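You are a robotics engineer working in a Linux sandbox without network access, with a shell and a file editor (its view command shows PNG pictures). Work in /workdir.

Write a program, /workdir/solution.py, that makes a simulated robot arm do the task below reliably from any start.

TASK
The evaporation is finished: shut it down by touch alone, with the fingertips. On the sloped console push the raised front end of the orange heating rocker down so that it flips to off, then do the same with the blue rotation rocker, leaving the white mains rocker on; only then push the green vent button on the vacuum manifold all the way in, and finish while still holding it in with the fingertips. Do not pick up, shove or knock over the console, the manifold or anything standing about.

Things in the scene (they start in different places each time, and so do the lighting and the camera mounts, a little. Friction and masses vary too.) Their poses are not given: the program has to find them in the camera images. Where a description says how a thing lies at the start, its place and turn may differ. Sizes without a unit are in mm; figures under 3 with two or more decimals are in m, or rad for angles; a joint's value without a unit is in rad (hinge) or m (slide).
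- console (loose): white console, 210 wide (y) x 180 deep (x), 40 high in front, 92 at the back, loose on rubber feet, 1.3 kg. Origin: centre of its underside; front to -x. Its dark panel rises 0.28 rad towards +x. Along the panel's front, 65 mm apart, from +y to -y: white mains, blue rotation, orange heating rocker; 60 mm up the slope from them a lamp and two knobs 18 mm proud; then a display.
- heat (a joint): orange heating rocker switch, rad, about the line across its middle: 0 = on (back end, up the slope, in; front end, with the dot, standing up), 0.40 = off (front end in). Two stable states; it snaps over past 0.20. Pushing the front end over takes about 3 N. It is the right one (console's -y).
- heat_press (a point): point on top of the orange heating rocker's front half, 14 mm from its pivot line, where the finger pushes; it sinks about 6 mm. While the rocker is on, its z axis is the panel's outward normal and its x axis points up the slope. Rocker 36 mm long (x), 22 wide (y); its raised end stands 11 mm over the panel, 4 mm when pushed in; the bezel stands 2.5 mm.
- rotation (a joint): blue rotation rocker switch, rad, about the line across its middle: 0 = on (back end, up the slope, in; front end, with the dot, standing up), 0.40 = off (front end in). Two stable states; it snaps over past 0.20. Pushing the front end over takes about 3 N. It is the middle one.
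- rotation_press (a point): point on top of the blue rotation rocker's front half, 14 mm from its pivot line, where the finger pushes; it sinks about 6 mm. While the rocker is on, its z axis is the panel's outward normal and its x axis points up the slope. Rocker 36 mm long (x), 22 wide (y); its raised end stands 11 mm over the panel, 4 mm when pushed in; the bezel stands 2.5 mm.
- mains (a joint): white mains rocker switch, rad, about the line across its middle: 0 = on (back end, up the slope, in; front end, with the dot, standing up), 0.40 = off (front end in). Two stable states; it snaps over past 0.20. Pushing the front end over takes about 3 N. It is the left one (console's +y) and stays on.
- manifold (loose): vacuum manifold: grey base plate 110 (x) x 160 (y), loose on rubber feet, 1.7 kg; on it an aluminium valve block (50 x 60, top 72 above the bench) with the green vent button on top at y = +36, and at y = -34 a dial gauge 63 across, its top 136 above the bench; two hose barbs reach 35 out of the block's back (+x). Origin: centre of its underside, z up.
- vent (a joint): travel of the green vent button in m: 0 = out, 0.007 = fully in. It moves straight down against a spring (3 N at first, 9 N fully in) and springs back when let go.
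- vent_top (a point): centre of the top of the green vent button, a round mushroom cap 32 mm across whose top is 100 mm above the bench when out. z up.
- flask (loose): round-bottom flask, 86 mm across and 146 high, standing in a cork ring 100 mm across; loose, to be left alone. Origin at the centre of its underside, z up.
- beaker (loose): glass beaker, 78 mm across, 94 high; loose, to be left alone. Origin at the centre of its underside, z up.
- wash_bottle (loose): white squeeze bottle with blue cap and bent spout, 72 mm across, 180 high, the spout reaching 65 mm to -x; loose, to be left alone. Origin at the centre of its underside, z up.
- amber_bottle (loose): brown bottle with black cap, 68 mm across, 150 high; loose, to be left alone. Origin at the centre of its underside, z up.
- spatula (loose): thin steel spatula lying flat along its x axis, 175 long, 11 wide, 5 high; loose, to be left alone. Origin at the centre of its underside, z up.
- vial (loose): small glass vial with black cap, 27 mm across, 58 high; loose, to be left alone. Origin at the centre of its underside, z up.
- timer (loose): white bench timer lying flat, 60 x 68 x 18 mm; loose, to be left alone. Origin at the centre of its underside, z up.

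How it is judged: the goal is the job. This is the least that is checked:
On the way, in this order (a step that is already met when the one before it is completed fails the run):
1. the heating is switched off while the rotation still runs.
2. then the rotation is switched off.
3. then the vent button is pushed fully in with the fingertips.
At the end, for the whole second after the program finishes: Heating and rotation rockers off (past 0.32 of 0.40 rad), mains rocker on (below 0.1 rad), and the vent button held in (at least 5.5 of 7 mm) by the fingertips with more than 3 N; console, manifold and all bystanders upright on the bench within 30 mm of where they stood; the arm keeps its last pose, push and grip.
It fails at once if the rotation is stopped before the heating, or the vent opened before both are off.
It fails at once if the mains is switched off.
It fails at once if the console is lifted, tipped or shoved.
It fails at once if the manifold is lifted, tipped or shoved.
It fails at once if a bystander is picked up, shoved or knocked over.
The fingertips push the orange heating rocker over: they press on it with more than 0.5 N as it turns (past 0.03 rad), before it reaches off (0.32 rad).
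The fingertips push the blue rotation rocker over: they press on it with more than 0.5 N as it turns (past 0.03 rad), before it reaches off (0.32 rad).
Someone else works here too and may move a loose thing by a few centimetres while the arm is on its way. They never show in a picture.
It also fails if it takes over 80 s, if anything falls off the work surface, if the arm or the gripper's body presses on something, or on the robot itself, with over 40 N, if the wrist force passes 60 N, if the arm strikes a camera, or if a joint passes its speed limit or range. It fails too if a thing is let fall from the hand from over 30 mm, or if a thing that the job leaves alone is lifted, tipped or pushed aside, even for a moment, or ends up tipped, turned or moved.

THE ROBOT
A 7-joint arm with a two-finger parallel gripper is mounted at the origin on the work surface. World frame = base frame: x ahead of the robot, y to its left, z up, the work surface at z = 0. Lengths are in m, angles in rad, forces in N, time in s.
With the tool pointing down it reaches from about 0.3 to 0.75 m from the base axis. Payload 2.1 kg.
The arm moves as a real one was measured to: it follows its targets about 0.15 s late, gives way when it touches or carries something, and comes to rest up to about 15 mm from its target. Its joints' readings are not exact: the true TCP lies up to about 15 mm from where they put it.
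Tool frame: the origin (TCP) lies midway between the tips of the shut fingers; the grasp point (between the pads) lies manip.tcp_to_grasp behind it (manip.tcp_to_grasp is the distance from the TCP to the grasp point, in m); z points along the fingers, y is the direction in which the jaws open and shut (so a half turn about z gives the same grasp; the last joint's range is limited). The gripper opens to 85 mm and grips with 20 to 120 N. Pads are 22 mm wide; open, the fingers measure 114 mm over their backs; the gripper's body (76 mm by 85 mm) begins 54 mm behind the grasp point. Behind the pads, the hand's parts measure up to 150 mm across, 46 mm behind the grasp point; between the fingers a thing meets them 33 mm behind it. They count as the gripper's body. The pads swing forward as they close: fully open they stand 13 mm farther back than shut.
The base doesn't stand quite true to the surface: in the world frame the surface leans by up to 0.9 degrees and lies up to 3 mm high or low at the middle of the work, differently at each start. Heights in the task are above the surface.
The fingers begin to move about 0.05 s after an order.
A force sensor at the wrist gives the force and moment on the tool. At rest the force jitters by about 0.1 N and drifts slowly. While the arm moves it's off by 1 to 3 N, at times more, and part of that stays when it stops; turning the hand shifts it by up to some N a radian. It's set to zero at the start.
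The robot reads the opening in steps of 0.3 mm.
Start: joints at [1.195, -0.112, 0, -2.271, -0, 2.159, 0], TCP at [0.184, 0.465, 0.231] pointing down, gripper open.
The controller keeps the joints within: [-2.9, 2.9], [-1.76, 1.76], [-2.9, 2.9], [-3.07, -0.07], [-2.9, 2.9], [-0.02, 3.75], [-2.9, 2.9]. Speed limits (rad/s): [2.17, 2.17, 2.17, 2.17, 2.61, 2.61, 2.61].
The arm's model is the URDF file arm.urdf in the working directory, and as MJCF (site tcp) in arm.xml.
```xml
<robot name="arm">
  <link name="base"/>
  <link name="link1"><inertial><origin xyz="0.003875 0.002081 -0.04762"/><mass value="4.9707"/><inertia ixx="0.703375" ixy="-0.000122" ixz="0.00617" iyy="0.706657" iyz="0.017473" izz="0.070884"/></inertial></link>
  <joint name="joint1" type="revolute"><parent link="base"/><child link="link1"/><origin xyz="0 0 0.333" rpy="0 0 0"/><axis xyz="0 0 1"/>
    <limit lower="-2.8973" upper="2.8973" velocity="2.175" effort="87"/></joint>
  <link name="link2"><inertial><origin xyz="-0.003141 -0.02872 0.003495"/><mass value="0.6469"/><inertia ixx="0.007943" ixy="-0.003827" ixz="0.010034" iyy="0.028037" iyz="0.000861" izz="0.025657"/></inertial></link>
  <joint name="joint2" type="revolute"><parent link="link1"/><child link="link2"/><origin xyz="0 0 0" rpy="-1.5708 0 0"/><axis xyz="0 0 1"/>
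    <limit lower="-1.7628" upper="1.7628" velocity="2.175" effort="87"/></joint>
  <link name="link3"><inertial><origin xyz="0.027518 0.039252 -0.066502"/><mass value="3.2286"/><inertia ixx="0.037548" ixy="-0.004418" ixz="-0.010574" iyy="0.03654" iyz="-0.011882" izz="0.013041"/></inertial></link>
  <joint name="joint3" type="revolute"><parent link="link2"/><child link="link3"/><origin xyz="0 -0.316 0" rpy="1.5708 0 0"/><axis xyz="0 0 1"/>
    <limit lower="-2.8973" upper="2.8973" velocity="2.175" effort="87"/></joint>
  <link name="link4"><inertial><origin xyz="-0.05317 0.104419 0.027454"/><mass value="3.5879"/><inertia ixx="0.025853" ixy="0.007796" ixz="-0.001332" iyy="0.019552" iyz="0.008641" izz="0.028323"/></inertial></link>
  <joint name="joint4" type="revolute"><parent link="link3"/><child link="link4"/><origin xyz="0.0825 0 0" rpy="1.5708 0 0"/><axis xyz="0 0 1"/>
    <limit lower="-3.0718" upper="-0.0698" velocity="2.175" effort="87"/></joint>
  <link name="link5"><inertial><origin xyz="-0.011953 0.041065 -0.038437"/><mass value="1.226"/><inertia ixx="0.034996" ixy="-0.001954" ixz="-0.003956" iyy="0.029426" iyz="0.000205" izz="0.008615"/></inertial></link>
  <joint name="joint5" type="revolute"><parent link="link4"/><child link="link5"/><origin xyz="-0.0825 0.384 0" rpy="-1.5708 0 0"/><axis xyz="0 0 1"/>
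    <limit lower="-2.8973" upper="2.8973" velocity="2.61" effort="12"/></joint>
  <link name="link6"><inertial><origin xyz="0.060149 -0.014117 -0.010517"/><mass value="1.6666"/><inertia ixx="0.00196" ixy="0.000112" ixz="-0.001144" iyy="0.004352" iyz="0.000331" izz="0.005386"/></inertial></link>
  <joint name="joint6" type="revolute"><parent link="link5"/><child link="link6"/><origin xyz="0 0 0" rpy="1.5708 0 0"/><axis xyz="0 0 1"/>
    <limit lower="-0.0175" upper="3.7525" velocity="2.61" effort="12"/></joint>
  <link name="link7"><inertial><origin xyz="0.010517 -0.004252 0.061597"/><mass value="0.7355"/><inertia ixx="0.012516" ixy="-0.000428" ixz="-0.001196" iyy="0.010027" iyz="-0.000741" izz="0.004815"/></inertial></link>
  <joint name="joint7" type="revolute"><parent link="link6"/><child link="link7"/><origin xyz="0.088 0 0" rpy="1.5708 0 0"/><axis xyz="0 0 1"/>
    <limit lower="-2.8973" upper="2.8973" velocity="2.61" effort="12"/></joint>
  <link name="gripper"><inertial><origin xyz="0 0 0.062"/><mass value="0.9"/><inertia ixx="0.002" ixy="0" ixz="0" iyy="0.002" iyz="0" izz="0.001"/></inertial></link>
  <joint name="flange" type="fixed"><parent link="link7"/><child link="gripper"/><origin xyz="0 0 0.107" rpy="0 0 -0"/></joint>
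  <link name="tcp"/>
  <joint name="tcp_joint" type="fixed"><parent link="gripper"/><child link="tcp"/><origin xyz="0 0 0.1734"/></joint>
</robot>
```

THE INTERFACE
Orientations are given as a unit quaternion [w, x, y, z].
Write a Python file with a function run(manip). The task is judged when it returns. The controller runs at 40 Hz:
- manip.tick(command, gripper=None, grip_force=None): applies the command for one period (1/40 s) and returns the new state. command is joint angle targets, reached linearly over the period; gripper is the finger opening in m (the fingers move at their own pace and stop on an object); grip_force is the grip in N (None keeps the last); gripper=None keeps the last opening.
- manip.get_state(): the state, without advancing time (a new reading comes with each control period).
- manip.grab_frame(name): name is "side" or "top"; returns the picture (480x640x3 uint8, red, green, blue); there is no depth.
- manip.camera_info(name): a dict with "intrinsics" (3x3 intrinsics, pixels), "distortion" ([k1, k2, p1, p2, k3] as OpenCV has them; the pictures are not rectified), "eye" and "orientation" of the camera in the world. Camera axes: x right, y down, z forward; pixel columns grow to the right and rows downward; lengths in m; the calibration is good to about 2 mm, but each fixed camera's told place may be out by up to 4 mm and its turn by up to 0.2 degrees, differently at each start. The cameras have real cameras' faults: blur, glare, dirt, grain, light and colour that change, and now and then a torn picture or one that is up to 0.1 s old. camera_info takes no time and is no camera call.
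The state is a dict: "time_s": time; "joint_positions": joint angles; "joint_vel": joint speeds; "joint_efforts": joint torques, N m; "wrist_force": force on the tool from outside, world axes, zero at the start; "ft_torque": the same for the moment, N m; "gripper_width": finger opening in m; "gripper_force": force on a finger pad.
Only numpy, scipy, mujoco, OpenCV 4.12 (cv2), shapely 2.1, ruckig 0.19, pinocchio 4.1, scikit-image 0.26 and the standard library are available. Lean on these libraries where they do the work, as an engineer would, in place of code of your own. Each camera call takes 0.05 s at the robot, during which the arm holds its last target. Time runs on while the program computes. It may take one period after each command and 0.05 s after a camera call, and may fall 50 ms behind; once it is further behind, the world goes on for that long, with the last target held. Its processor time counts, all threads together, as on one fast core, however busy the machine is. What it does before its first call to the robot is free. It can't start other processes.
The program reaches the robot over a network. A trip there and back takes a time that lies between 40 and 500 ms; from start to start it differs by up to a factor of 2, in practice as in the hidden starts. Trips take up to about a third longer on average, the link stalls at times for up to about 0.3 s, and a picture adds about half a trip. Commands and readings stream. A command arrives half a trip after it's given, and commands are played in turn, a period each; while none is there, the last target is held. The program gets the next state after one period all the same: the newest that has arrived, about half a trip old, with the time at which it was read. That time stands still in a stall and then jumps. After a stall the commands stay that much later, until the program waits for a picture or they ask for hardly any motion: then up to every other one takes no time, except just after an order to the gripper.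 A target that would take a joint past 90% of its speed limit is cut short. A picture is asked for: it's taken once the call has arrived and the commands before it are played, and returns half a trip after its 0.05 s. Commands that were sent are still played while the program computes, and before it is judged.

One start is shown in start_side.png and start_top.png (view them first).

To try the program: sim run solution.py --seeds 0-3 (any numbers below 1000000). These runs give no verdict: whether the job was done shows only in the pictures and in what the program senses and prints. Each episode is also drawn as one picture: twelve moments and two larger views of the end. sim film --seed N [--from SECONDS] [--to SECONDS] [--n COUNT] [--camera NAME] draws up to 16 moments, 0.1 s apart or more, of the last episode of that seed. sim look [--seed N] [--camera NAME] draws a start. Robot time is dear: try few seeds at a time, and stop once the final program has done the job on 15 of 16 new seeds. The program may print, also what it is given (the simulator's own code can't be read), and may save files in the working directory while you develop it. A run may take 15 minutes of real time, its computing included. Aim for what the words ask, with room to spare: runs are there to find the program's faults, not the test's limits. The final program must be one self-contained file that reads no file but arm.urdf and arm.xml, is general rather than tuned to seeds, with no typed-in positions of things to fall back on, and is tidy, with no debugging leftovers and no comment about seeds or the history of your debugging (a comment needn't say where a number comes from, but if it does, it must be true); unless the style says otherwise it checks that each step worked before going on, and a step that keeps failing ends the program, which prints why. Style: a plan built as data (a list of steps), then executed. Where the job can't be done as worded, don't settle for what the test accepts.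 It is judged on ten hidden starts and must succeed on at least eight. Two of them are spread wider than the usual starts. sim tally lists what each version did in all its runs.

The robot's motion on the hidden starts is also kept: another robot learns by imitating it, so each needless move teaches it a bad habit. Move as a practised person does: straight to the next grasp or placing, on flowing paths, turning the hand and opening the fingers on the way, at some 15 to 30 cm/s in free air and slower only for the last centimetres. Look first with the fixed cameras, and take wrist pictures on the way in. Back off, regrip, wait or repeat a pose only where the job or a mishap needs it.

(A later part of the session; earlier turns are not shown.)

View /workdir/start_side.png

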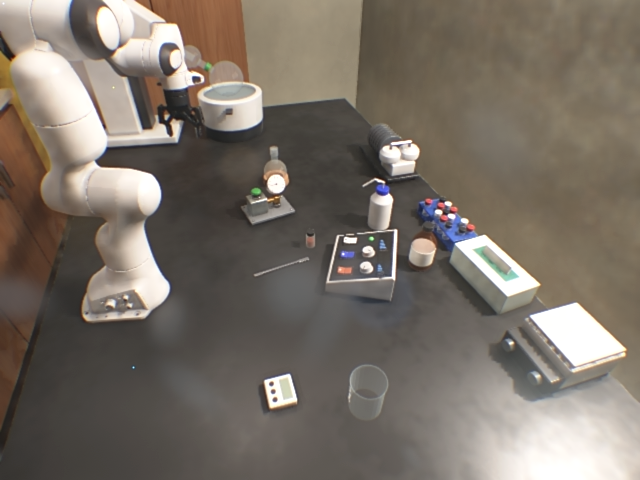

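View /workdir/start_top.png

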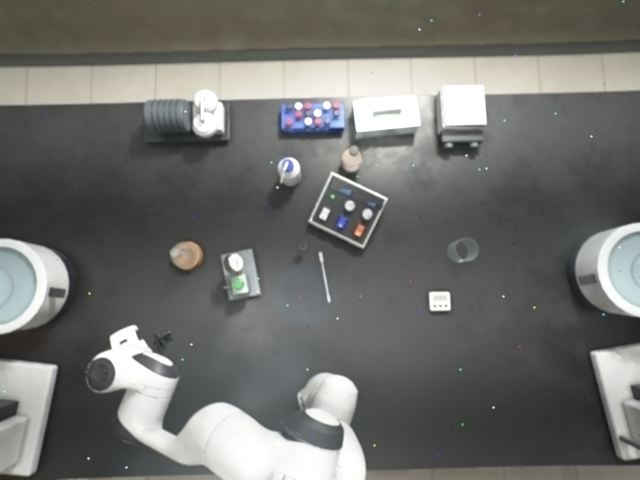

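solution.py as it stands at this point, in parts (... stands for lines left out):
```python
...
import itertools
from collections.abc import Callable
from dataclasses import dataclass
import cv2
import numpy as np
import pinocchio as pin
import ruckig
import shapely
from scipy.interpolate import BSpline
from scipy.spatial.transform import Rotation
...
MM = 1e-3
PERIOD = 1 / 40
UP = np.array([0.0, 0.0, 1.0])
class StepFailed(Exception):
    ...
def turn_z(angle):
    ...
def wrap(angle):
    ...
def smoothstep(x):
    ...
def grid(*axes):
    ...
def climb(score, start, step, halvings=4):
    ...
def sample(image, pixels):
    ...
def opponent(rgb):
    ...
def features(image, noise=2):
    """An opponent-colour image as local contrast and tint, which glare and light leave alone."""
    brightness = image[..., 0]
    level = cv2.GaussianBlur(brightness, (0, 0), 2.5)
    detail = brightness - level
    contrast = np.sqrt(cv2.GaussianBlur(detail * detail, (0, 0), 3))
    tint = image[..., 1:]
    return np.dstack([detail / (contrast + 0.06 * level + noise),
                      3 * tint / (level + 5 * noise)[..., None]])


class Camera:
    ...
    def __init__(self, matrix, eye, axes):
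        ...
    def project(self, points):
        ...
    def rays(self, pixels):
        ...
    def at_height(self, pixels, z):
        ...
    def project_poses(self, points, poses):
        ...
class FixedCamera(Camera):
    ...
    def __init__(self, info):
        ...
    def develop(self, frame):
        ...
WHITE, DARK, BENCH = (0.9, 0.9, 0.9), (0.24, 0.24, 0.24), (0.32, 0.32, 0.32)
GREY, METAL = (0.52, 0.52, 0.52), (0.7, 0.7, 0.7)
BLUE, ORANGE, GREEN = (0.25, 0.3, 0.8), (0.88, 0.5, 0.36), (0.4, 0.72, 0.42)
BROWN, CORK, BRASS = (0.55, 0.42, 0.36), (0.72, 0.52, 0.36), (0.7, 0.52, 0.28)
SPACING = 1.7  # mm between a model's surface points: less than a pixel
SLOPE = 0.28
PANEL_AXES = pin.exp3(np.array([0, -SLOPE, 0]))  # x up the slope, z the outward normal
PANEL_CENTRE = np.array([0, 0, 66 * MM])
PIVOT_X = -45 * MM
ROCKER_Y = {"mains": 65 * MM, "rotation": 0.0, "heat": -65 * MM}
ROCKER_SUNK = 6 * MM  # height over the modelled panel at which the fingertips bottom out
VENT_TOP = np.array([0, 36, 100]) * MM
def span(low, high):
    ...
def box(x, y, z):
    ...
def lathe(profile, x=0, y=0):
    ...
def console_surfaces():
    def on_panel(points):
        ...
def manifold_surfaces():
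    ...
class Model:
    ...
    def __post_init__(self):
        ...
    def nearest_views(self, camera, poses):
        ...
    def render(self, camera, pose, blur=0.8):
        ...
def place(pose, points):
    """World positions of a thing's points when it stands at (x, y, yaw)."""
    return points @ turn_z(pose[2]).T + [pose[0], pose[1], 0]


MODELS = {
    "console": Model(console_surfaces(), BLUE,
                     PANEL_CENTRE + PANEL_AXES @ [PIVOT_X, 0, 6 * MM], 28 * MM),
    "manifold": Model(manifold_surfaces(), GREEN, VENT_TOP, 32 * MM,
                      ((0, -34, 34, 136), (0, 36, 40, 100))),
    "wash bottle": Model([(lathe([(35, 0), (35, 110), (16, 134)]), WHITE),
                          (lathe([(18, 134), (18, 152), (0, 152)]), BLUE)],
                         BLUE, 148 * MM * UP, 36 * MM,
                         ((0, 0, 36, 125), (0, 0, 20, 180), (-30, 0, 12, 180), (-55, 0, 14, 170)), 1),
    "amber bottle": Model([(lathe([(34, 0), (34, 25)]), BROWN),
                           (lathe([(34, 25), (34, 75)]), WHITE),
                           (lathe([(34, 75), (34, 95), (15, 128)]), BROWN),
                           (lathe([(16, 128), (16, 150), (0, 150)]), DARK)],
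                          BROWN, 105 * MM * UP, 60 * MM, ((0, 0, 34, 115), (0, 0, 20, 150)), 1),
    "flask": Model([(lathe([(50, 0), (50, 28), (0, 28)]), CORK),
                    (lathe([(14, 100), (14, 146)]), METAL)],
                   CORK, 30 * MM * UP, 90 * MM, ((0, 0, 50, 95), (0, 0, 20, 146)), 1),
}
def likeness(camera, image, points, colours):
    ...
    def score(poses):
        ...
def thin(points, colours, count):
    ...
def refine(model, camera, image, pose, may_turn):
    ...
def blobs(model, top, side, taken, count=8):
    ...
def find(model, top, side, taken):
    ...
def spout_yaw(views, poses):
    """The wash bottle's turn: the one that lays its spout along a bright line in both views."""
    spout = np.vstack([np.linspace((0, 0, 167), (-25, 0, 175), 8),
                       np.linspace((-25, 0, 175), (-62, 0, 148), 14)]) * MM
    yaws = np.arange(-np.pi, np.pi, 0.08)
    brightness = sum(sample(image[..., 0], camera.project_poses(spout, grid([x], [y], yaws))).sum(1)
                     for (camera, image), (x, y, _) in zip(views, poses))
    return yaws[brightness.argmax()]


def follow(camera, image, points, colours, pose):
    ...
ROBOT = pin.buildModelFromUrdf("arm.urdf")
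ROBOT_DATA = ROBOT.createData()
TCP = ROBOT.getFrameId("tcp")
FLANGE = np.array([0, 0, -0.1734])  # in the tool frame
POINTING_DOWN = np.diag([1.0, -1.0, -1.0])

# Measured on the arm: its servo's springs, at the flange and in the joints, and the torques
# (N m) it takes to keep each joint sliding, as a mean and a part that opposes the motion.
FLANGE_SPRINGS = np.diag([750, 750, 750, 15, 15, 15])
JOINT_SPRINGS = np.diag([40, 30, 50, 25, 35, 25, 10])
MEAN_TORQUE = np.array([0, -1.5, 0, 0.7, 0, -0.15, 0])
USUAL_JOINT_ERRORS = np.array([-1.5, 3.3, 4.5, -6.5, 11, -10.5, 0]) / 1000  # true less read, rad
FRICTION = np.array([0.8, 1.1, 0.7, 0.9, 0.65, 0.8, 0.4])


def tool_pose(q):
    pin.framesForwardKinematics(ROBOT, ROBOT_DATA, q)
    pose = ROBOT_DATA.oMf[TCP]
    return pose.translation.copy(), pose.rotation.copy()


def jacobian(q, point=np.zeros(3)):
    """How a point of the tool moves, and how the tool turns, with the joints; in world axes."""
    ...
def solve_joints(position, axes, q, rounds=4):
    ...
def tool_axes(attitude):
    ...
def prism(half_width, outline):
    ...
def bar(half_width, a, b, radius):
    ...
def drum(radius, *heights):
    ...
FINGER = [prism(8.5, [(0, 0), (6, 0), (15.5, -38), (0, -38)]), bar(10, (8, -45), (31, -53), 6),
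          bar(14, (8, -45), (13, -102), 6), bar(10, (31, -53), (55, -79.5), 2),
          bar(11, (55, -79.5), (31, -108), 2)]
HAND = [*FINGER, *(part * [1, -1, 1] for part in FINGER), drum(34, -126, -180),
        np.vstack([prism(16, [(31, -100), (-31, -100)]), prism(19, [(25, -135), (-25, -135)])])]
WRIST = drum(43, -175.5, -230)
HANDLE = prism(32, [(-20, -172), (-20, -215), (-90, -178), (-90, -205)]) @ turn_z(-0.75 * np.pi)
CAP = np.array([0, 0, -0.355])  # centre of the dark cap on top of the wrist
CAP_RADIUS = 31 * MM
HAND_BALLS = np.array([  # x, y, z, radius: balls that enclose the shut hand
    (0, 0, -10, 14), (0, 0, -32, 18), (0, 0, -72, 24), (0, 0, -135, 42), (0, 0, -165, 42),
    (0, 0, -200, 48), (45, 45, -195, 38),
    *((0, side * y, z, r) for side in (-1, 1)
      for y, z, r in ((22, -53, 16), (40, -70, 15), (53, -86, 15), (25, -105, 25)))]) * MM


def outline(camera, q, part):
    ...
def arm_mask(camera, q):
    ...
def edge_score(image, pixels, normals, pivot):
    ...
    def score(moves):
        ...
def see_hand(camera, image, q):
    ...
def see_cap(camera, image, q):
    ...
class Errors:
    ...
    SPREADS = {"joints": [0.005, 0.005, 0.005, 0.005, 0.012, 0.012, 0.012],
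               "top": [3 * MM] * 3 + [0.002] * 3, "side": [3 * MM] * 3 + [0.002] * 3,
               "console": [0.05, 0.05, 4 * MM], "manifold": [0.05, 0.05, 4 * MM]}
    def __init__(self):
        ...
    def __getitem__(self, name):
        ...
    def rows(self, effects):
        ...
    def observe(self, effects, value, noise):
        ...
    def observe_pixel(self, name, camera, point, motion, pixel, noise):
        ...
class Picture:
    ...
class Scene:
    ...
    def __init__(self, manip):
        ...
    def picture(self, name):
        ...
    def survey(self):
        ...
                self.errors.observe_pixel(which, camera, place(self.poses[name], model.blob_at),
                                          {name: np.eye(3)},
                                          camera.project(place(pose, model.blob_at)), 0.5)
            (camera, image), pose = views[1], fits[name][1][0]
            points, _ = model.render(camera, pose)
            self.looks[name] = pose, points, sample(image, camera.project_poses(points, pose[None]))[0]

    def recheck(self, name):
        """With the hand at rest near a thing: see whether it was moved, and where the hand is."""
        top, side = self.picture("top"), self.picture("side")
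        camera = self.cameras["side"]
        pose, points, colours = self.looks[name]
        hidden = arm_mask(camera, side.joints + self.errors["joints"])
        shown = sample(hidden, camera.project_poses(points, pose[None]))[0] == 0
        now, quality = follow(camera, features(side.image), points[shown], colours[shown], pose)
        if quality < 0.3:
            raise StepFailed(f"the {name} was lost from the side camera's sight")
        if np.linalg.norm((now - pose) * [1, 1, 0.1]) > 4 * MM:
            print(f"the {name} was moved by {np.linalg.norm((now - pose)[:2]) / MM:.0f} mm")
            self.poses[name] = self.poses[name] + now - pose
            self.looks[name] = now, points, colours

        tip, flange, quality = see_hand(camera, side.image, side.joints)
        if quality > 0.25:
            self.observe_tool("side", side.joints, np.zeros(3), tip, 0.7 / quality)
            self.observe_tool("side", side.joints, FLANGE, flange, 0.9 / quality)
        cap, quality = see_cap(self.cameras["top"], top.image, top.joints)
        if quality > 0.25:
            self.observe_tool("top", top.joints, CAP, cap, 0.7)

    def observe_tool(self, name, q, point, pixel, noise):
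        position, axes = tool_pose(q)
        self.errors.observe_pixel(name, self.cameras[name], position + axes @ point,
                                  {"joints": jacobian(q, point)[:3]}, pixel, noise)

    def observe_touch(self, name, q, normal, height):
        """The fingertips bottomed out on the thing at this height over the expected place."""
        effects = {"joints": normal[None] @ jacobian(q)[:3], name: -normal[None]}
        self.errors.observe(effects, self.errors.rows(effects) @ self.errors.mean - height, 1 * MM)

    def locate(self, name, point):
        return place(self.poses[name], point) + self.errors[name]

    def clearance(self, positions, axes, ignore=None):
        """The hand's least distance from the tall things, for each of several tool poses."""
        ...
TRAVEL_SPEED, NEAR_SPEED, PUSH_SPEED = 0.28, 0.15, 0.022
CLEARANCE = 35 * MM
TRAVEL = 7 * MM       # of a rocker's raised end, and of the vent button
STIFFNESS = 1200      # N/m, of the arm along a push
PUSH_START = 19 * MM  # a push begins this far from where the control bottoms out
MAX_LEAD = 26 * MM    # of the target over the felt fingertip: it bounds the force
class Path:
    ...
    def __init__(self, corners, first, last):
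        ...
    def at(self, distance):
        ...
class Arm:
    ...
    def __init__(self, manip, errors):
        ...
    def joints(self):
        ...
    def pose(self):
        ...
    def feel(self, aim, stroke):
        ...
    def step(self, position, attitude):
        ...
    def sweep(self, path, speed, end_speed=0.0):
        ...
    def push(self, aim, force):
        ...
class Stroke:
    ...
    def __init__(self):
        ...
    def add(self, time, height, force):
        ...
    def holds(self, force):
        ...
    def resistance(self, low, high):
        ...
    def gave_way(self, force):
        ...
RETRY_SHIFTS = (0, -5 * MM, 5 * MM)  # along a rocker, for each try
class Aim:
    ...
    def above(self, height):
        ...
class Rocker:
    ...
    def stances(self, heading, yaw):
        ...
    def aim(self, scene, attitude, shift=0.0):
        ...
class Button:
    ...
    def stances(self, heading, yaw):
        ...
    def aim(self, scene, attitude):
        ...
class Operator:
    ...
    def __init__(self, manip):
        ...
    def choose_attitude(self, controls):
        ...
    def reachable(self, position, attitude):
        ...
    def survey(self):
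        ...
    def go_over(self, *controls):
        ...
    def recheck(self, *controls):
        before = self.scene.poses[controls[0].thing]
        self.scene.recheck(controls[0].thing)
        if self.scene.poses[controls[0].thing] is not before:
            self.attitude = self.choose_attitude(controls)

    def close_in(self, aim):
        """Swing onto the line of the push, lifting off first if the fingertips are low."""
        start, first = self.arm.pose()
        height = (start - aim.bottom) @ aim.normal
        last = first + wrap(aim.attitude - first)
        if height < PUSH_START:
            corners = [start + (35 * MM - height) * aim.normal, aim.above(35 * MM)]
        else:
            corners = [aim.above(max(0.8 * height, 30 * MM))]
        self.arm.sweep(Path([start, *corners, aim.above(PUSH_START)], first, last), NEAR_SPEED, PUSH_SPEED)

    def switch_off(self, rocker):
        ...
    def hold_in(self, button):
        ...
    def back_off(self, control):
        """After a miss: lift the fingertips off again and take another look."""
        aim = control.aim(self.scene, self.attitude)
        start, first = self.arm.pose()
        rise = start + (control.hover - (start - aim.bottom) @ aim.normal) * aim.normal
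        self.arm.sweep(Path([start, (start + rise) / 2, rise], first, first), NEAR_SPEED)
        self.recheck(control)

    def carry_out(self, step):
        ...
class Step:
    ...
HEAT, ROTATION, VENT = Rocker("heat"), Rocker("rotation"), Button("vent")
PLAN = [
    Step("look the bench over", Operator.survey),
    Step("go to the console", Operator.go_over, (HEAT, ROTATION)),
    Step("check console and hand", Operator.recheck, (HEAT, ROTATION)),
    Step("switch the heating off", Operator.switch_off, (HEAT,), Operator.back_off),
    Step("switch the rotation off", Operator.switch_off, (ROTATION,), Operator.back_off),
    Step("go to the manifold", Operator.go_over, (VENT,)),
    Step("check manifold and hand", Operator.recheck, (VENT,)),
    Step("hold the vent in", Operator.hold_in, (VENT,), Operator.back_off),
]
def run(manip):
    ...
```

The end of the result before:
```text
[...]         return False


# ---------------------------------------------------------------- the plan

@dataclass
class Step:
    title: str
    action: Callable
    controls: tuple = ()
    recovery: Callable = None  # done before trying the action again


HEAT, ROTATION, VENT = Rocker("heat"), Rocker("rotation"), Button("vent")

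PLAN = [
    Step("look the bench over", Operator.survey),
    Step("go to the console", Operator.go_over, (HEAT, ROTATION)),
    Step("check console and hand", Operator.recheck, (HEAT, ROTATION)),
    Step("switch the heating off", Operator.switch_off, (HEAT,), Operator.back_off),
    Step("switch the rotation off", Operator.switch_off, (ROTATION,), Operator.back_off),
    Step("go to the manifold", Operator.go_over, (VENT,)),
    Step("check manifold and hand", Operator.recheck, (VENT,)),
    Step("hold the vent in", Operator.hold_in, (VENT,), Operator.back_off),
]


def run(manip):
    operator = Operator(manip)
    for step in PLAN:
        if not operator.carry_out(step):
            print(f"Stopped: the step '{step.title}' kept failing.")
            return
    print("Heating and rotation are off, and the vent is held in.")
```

```bash
cd /workdir; python - <<'E'
s=open('solution.py').read()
def rep(a,b):
    global s
    assert a in s,a
    s=s.replace(a,b)
U="USUAL_JOINT_ERRORS = np.array([-1.5, 3.3, 4.5, -6.5, 11, -10.5, 0]) / 1000  # true less read, rad\n"
rep(U,"")
rep("FRICTION = np.array([0.8, 1.1, 0.7, 0.9, 0.65, 0.8, 0.4])\n","""FRICTION = np.array([0.8, 1.1, 0.7, 0.9, 0.65, 0.8, 0.4])

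# True joint angles less their readings, as the cameras find them on average: a first guess.
USUAL_JOINT_ERRORS = np.array([-1.5, 3.3, 4.5, -6.5, 11, -10.5, 0]) / 1000
""")
rep("balls that enclose the shut hand","the shut hand's bulk, as balls")
rep("    tint = image[..., 1:]\n","");rep("3 * tint / (level","3 * image[..., 1:] / (level")
rep("which glare and light leave alone","which depend little on the light")
a=s.index("    def recheck(self, name)");b=s.index("    def observe_tool")
s=s[:a]+'''    def recheck(self, name):
        """With the hand at rest near a thing: find both again; gives whether the thing was moved."""
        top, side = self.picture("top"), self.picture("side")
        moved = self.track(name, side)
        tip, flange, quality = see_hand(self.cameras["side"], side.image, side.joints)
        if quality > 0.25:
            self.observe_tool("side", side.joints, np.zeros(3), tip, 0.7 / quality)
            self.observe_tool("side", side.joints, FLANGE, flange, 0.9 / quality)
        cap, quality = see_cap(self.cameras["top"], top.image, top.joints)
        if quality > 0.25:
            self.observe_tool("top", top.joints, CAP, cap, 0.7)
        return moved

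    def track(self, name, side):
        """Follow a thing from its first side picture to this one; gives whether it was moved."""
        camera = self.cameras["side"]
        pose, points, colours = self.looks[name]
        hidden = arm_mask(camera, side.joints + self.errors["joints"])
        shown = sample(hidden, camera.project_poses(points, pose[None]))[0] == 0
        if shown.mean() < 0.15:
            print(f"The arm hides the {name}; going by where it was last seen.")
            return False
        now, quality = follow(camera, features(side.image), points[shown], colours[shown], pose)
        if quality < 0.3:
            raise StepFailed(f"the {name} was lost from the side camera's sight")
        if np.linalg.norm((now - pose) * [1, 1, 0.1]) < 4 * MM:
            return False
        print(f"The {name} was moved by {np.linalg.norm((now - pose)[:2]) / MM:.0f} mm.")
        self.poses[name] = self.poses[name] + now - pose
        self.looks[name] = now, points, colours
        return True

'''+s[b:]
rep('''        before = self.scene.poses[controls[0].thing]
        self.scene.recheck(controls[0].thing)
        if self.scene.poses[controls[0].thing] is not before:
''','''        if self.scene.recheck(controls[0].thing):
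''')
rep('''        rise = start + (control.hover - (start - aim.bottom) @ aim.normal) * aim.normal
        self.arm.sweep(Path([start, (start + rise) / 2, rise], first, first), NEAR_SPEED)
''','''        rise = control.hover - (start - aim.bottom) @ aim.normal
        if rise > 5 * MM:
            line = start + np.outer((0, rise / 2, rise), aim.normal)
            self.arm.sweep(Path(line, first, first), NEAR_SPEED)
''')
rep('''        self.arm.sweep(Path([start, *corners, aim.above(PUSH_START)], first, last), NEAR_SPEED, PUSH_SPEED)''','''        path = Path([start, *corners, aim.above(PUSH_START)], first, last)
        self.arm.sweep(path, NEAR_SPEED, PUSH_SPEED)''')
rep('''    return np.dstack''','''    return np.dstack''')
open('solution.py','w').write(s)
E
cat > dev/mc.py <<'E'
import os,sys,time;os.chdir('/workdir');sys.path.insert(0,'.')
import pickle,numpy as np
from solution import *
np.set_printoptions(precision=2,suppress=True,linewidth=170)
D=pickle.load(open('data/s0.pkl','rb'))
class Fake:
    def __init__(s):s.q=D['state']['joint_positions'];s.Q=[]
    def camera_info(s,n):return D['info'][n]
    def get_state(s):return dict(joint_positions=s.q,wrist_force=np.zeros(3))
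    def tick(s,q,**k):s.q=q;s.Q.append(q);return s.get_state()
r=np.random.default_rng(int(sys.argv[1]));U=r.uniform;res=[]
for i in range(120):
    sg=r.choice([-1,1])
    while 1:
        P={'console':np.array([U(.34,.69),sg*U(.05,.42),U(0,6.3)]),'manifold':np.array([U(.34,.69),-sg*U(.05,.42),U(0,6.3)]),'wash bottle':np.array([U(.7,.82),r.choice([-1,1])*U(.08,.2),U(-.8,.8)])}
        P['amber bottle']=np.array([U(.7,.82),-np.sign(P['wash bottle'][1])*U(.08,.2),0]);P['flask']=np.array([U(.45,.56),r.choice([-1,1])*U(.45,.55),0])
        G=[shapely.MultiPoint(place(P[n],MODELS[n].points[::30])[:,:2]).convex_hull for n in P]
        if min(a.distance(b) for a,b in itertools.combinations(G,2))>.012:break
    m=Fake();o=Operator(m);o.scene.poses=P;gs=[];er=[]
    try:
        for cs in((HEAT,ROTATION),(VENT,)):
            o.go_over(*cs)
            for c in cs:
                a=c.aim(o.scene,o.attitude);o.close_in(a);o.arm.sweep(Path([a.above(PUSH_START),a.above(.005),a.bottom],a.attitude,a.attitude),.1);er.append(np.linalg.norm(o.arm.pose()[0]-a.bottom))
    except StepFailed as e:print('FAIL',e,P['console'],P['manifold'],P['wash bottle'],P['flask']);continue
    Q=np.array(m.Q);T=[tool_pose(q+USUAL_JOINT_ERRORS) for q in Q[::2]];g=o.scene.clearance(np.array([p for p,_ in T]),np.array([p for _,p in T]),'manifold').min()
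    v=(abs(np.diff(Q[::4],axis=0))*10/ROBOT.velocityLimit).max();lim=min((Q-ROBOT.lowerPositionLimit).min(),(ROBOT.upperPositionLimit-Q).min())
    res.append((g,v,lim,max(er),min(np.hypot(*p[:2]) for p,_ in T)))
    if g<.012 or v>.68 or lim<.1 or max(er)>.001:print(np.array(res[-1])*[1e3,1,1,1e3,1],P['console'],P['wash bottle'],P['amber bottle'],P['flask'])
print(np.min(res,0),np.max(res,0))
E
export OMP_NUM_THREADS=1; python dev/mc.py 0 & python dev/mc.py 1 > /tmp/f; wait; cat /tmp/f
```

```text
[272.08   0.63   0.08   0.     0.34] [0.43 0.07 0.1 ] [0.79 0.15 0.7 ] [ 0.8  -0.08  0.  ] [0.54 0.52 0.  ]
[192.74   0.68   0.66   0.     0.49] [0.49 0.4  3.15] [0.81 0.14 0.41] [ 0.76 -0.14  0.  ] [ 0.54 -0.52  0.  ]
[191.83   0.61   0.06   0.     0.27] [ 0.39 -0.2   5.73] [ 0.8   0.08 -0.22] [ 0.71 -0.16  0.  ] [0.48 0.54 0.  ]
FAIL there is no clear way to reach the heat control [ 0.59 -0.22  3.2 ] [0.62 0.08 3.65] [ 0.72 -0.18 -0.02] [ 0.56 -0.5   0.  ]
[130.86   0.57   0.06   0.     0.27] [ 0.38 -0.33  0.13] [ 0.81 -0.18 -0.17] [0.8  0.13 0.  ] [0.46 0.54 0.  ]
[49.2   0.7   0.6   0.    0.47] [0.4  0.23 2.25] [ 0.75 -0.17  0.3 ] [0.78 0.17 0.  ] [0.49 0.53 0.  ]
[129.85   0.49   0.06   0.     0.29] [ 0.46 -0.31  6.23] [ 0.77 -0.18  0.74] [0.7 0.1 0. ] [ 0.54 -0.52  0.  ]
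[240.9    0.5    0.06   0.     0.3 ] [ 0.46 -0.18  6.04] [ 0.78 -0.11  0.33] [0.78 0.13 0.  ] [ 0.54 -0.51  0.  ]
FAIL there is no clear way to reach the heat control [ 0.68 -0.32  1.64] [0.51 0.34 4.4 ] [ 0.8  -0.15  0.25] [0.53 0.53 0.  ]
[51.47  0.7   0.6   0.    0.48] [0.39 0.35 2.09] [ 0.7  -0.13  0.04] [0.72 0.14 0.  ] [ 0.54 -0.52  0.  ]
[147.37   0.46   0.06   0.     0.28] [ 0.46 -0.3   5.67] [ 0.71 -0.17  0.68] [0.8 0.2 0. ] [ 0.5  -0.49  0.  ]
[117.52   0.7    0.3    0.     0.35] [ 0.52 -0.41  1.67] [ 0.8  -0.19  0.62] [0.81 0.1  0.  ] [0.54 0.54 0.  ]
[246.38   0.7    0.05   0.2    0.26] [ 0.35 -0.3   6.24] [ 0.78 -0.12 -0.12] [0.73 0.18 0.  ] [0.47 0.49 0.  ]
[50.09  0.7   0.61  0.    0.49] [0.64 0.33 2.07] [ 0.77 -0.2   0.33] [0.72 0.15 0.  ] [0.55 0.5  0.  ]
FAIL there is no clear way to reach the heat control [ 0.65 -0.32  2.22] [0.54 0.28 5.44] [ 0.77 -0.18  0.38] [ 0.51 -0.45  0.  ]
FAIL there is no clear way to reach the heat control [ 0.34 -0.18  5.26] [0.37 0.39 2.71] [ 0.76 -0.11  0.7 ] [0.51 0.52 0.  ]
[0.02 0.23 0.05 0.   0.26] [0.27 0.7  0.8  0.   0.49]
[33.38  0.7   0.57  0.    0.49] [0.63 0.24 3.22] [ 0.78 -0.17 -0.49] [0.8 0.1 0. ] [ 0.46 -0.54  0.  ]
[119.84   0.48   0.06   0.     0.29] [ 0.45 -0.26  6.12] [ 0.77 -0.19  0.3 ] [0.76 0.09 0.  ] [0.5  0.46 0.  ]
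[93.59  0.43  0.07  0.    0.31] [ 0.43 -0.16  0.62] [ 0.7  -0.13  0.3 ] [0.72 0.13 0.  ] [ 0.45 -0.47  0.  ]
[170.98   0.49   0.07   0.     0.31] [ 0.49 -0.22  5.57] [ 0.71 -0.2   0.41] [0.74 0.1  0.  ] [ 0.49 -0.48  0.  ]
[79.81  0.69  0.34  0.    0.36] [ 0.54 -0.35  1.68] [ 0.72 -0.18  0.53] [0.72 0.16 0.  ] [0.47 0.5  0.  ]
[94.64  0.66  0.06  0.    0.27] [ 0.39 -0.17  5.95] [0.8  0.19 0.64] [ 0.79 -0.16  0.  ] [0.53 0.53 0.  ]
[111.84   0.48   0.06   0.     0.3 ] [ 0.4  -0.18  0.52] [0.81 0.18 0.67] [ 0.81 -0.15  0.  ] [ 0.51 -0.46  0.  ]
FAIL there is no clear way to reach the heat control [0.35 0.07 5.47] [ 0.46 -0.17  5.  ] [ 0.74 -0.12 -0.32] [0.46 0.54 0.  ]
FAIL there is no clear way to reach the heat control [ 0.67 -0.4   3.06] [0.36 0.36 4.67] [ 0.82  0.08 -0.1 ] [0.53 0.45 0.  ]
[114.13   0.69   0.65   0.     0.47] [0.41 0.22 2.16] [0.81 0.14 0.13] [ 0.76 -0.08  0.  ] [0.55 0.47 0.  ]
[96.16  0.46  0.07  0.    0.32] [ 0.48 -0.16  0.23] [ 0.81  0.17 -0.06] [ 0.81 -0.19  0.  ] [ 0.5  -0.47  0.  ]
[125.71   0.69   0.53   0.     0.47] [0.56 0.27 6.24] [ 0.74  0.14 -0.11] [ 0.8  -0.09  0.  ] [0.49 0.51 0.  ]
[149.72   0.52   0.06   0.     0.24] [ 0.36 -0.34  4.89] [ 0.77 -0.13  0.77] [0.72 0.16 0.  ] [0.47 0.48 0.  ]
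[36.41  0.7   0.47  0.    0.41] [ 0.63 -0.26  2.08] [ 0.73 -0.12 -0.07] [0.71 0.08 0.  ] [0.52 0.53 0.  ]
[127.86   0.55   0.06   0.     0.3 ] [ 0.44 -0.14  6.08] [ 0.8   0.1  -0.46] [ 0.81 -0.15  0.  ] [0.51 0.47 0.  ]
[211.61   0.41   0.08   0.     0.31] [ 0.51 -0.25  6.  ] [ 0.74 -0.15 -0.39] [0.78 0.1  0.  ] [0.51 0.54 0.  ]
[80.5   0.49  0.08  0.    0.31] [ 0.46 -0.13  5.34] [ 0.8   0.14 -0.43] [ 0.75 -0.1   0.  ] [ 0.49 -0.51  0.  ]
[97.42  0.54  0.06  0.    0.28] [ 0.37 -0.26  0.49] [ 0.78 -0.11 -0.63] [0.74 0.17 0.  ] [0.53 0.52 0.  ]
[210.38   0.7    0.05   0.23   0.28] [ 0.39 -0.24  0.42] [ 0.77  0.14 -0.51] [ 0.74 -0.16  0.  ] [0.5  0.46 0.  ]
FAIL there is no clear way to reach the heat control [0.67 0.39 3.48] [ 0.58 -0.18  3.39] [ 0.81  0.14 -0.13] [0.46 0.46 0.  ]
FAIL there is no clear way to reach the heat control [ 0.66 -0.32  2.77] [0.36 0.09 1.65] [ 0.76 -0.12 -0.51] [ 0.46 -0.53  0.  ]
[27.56  0.68  0.74  0.    0.49] [0.54 0.34 3.67] [ 0.77 -0.19  0.28] [0.71 0.16 0.  ] [0.48 0.51 0.  ]
[137.24   0.44   0.06   0.     0.31] [ 0.45 -0.19  0.25] [ 0.77 -0.18  0.04] [0.81 0.17 0.  ] [ 0.51 -0.5   0.  ]
[241.18   0.61   0.07   0.     0.26] [ 0.35 -0.4   0.29] [ 0.81  0.18 -0.38] [ 0.81 -0.09  0.  ] [0.48 0.54 0.  ]
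FAIL there is no clear way to reach the heat control [0.69 0.39 3.13] [ 0.68 -0.33  1.6 ] [ 0.71 -0.14  0.41] [ 0.56 -0.53  0.  ]
[0.01 0.26 0.05 0.   0.24] [0.25 0.7  0.8  0.   0.49]
```

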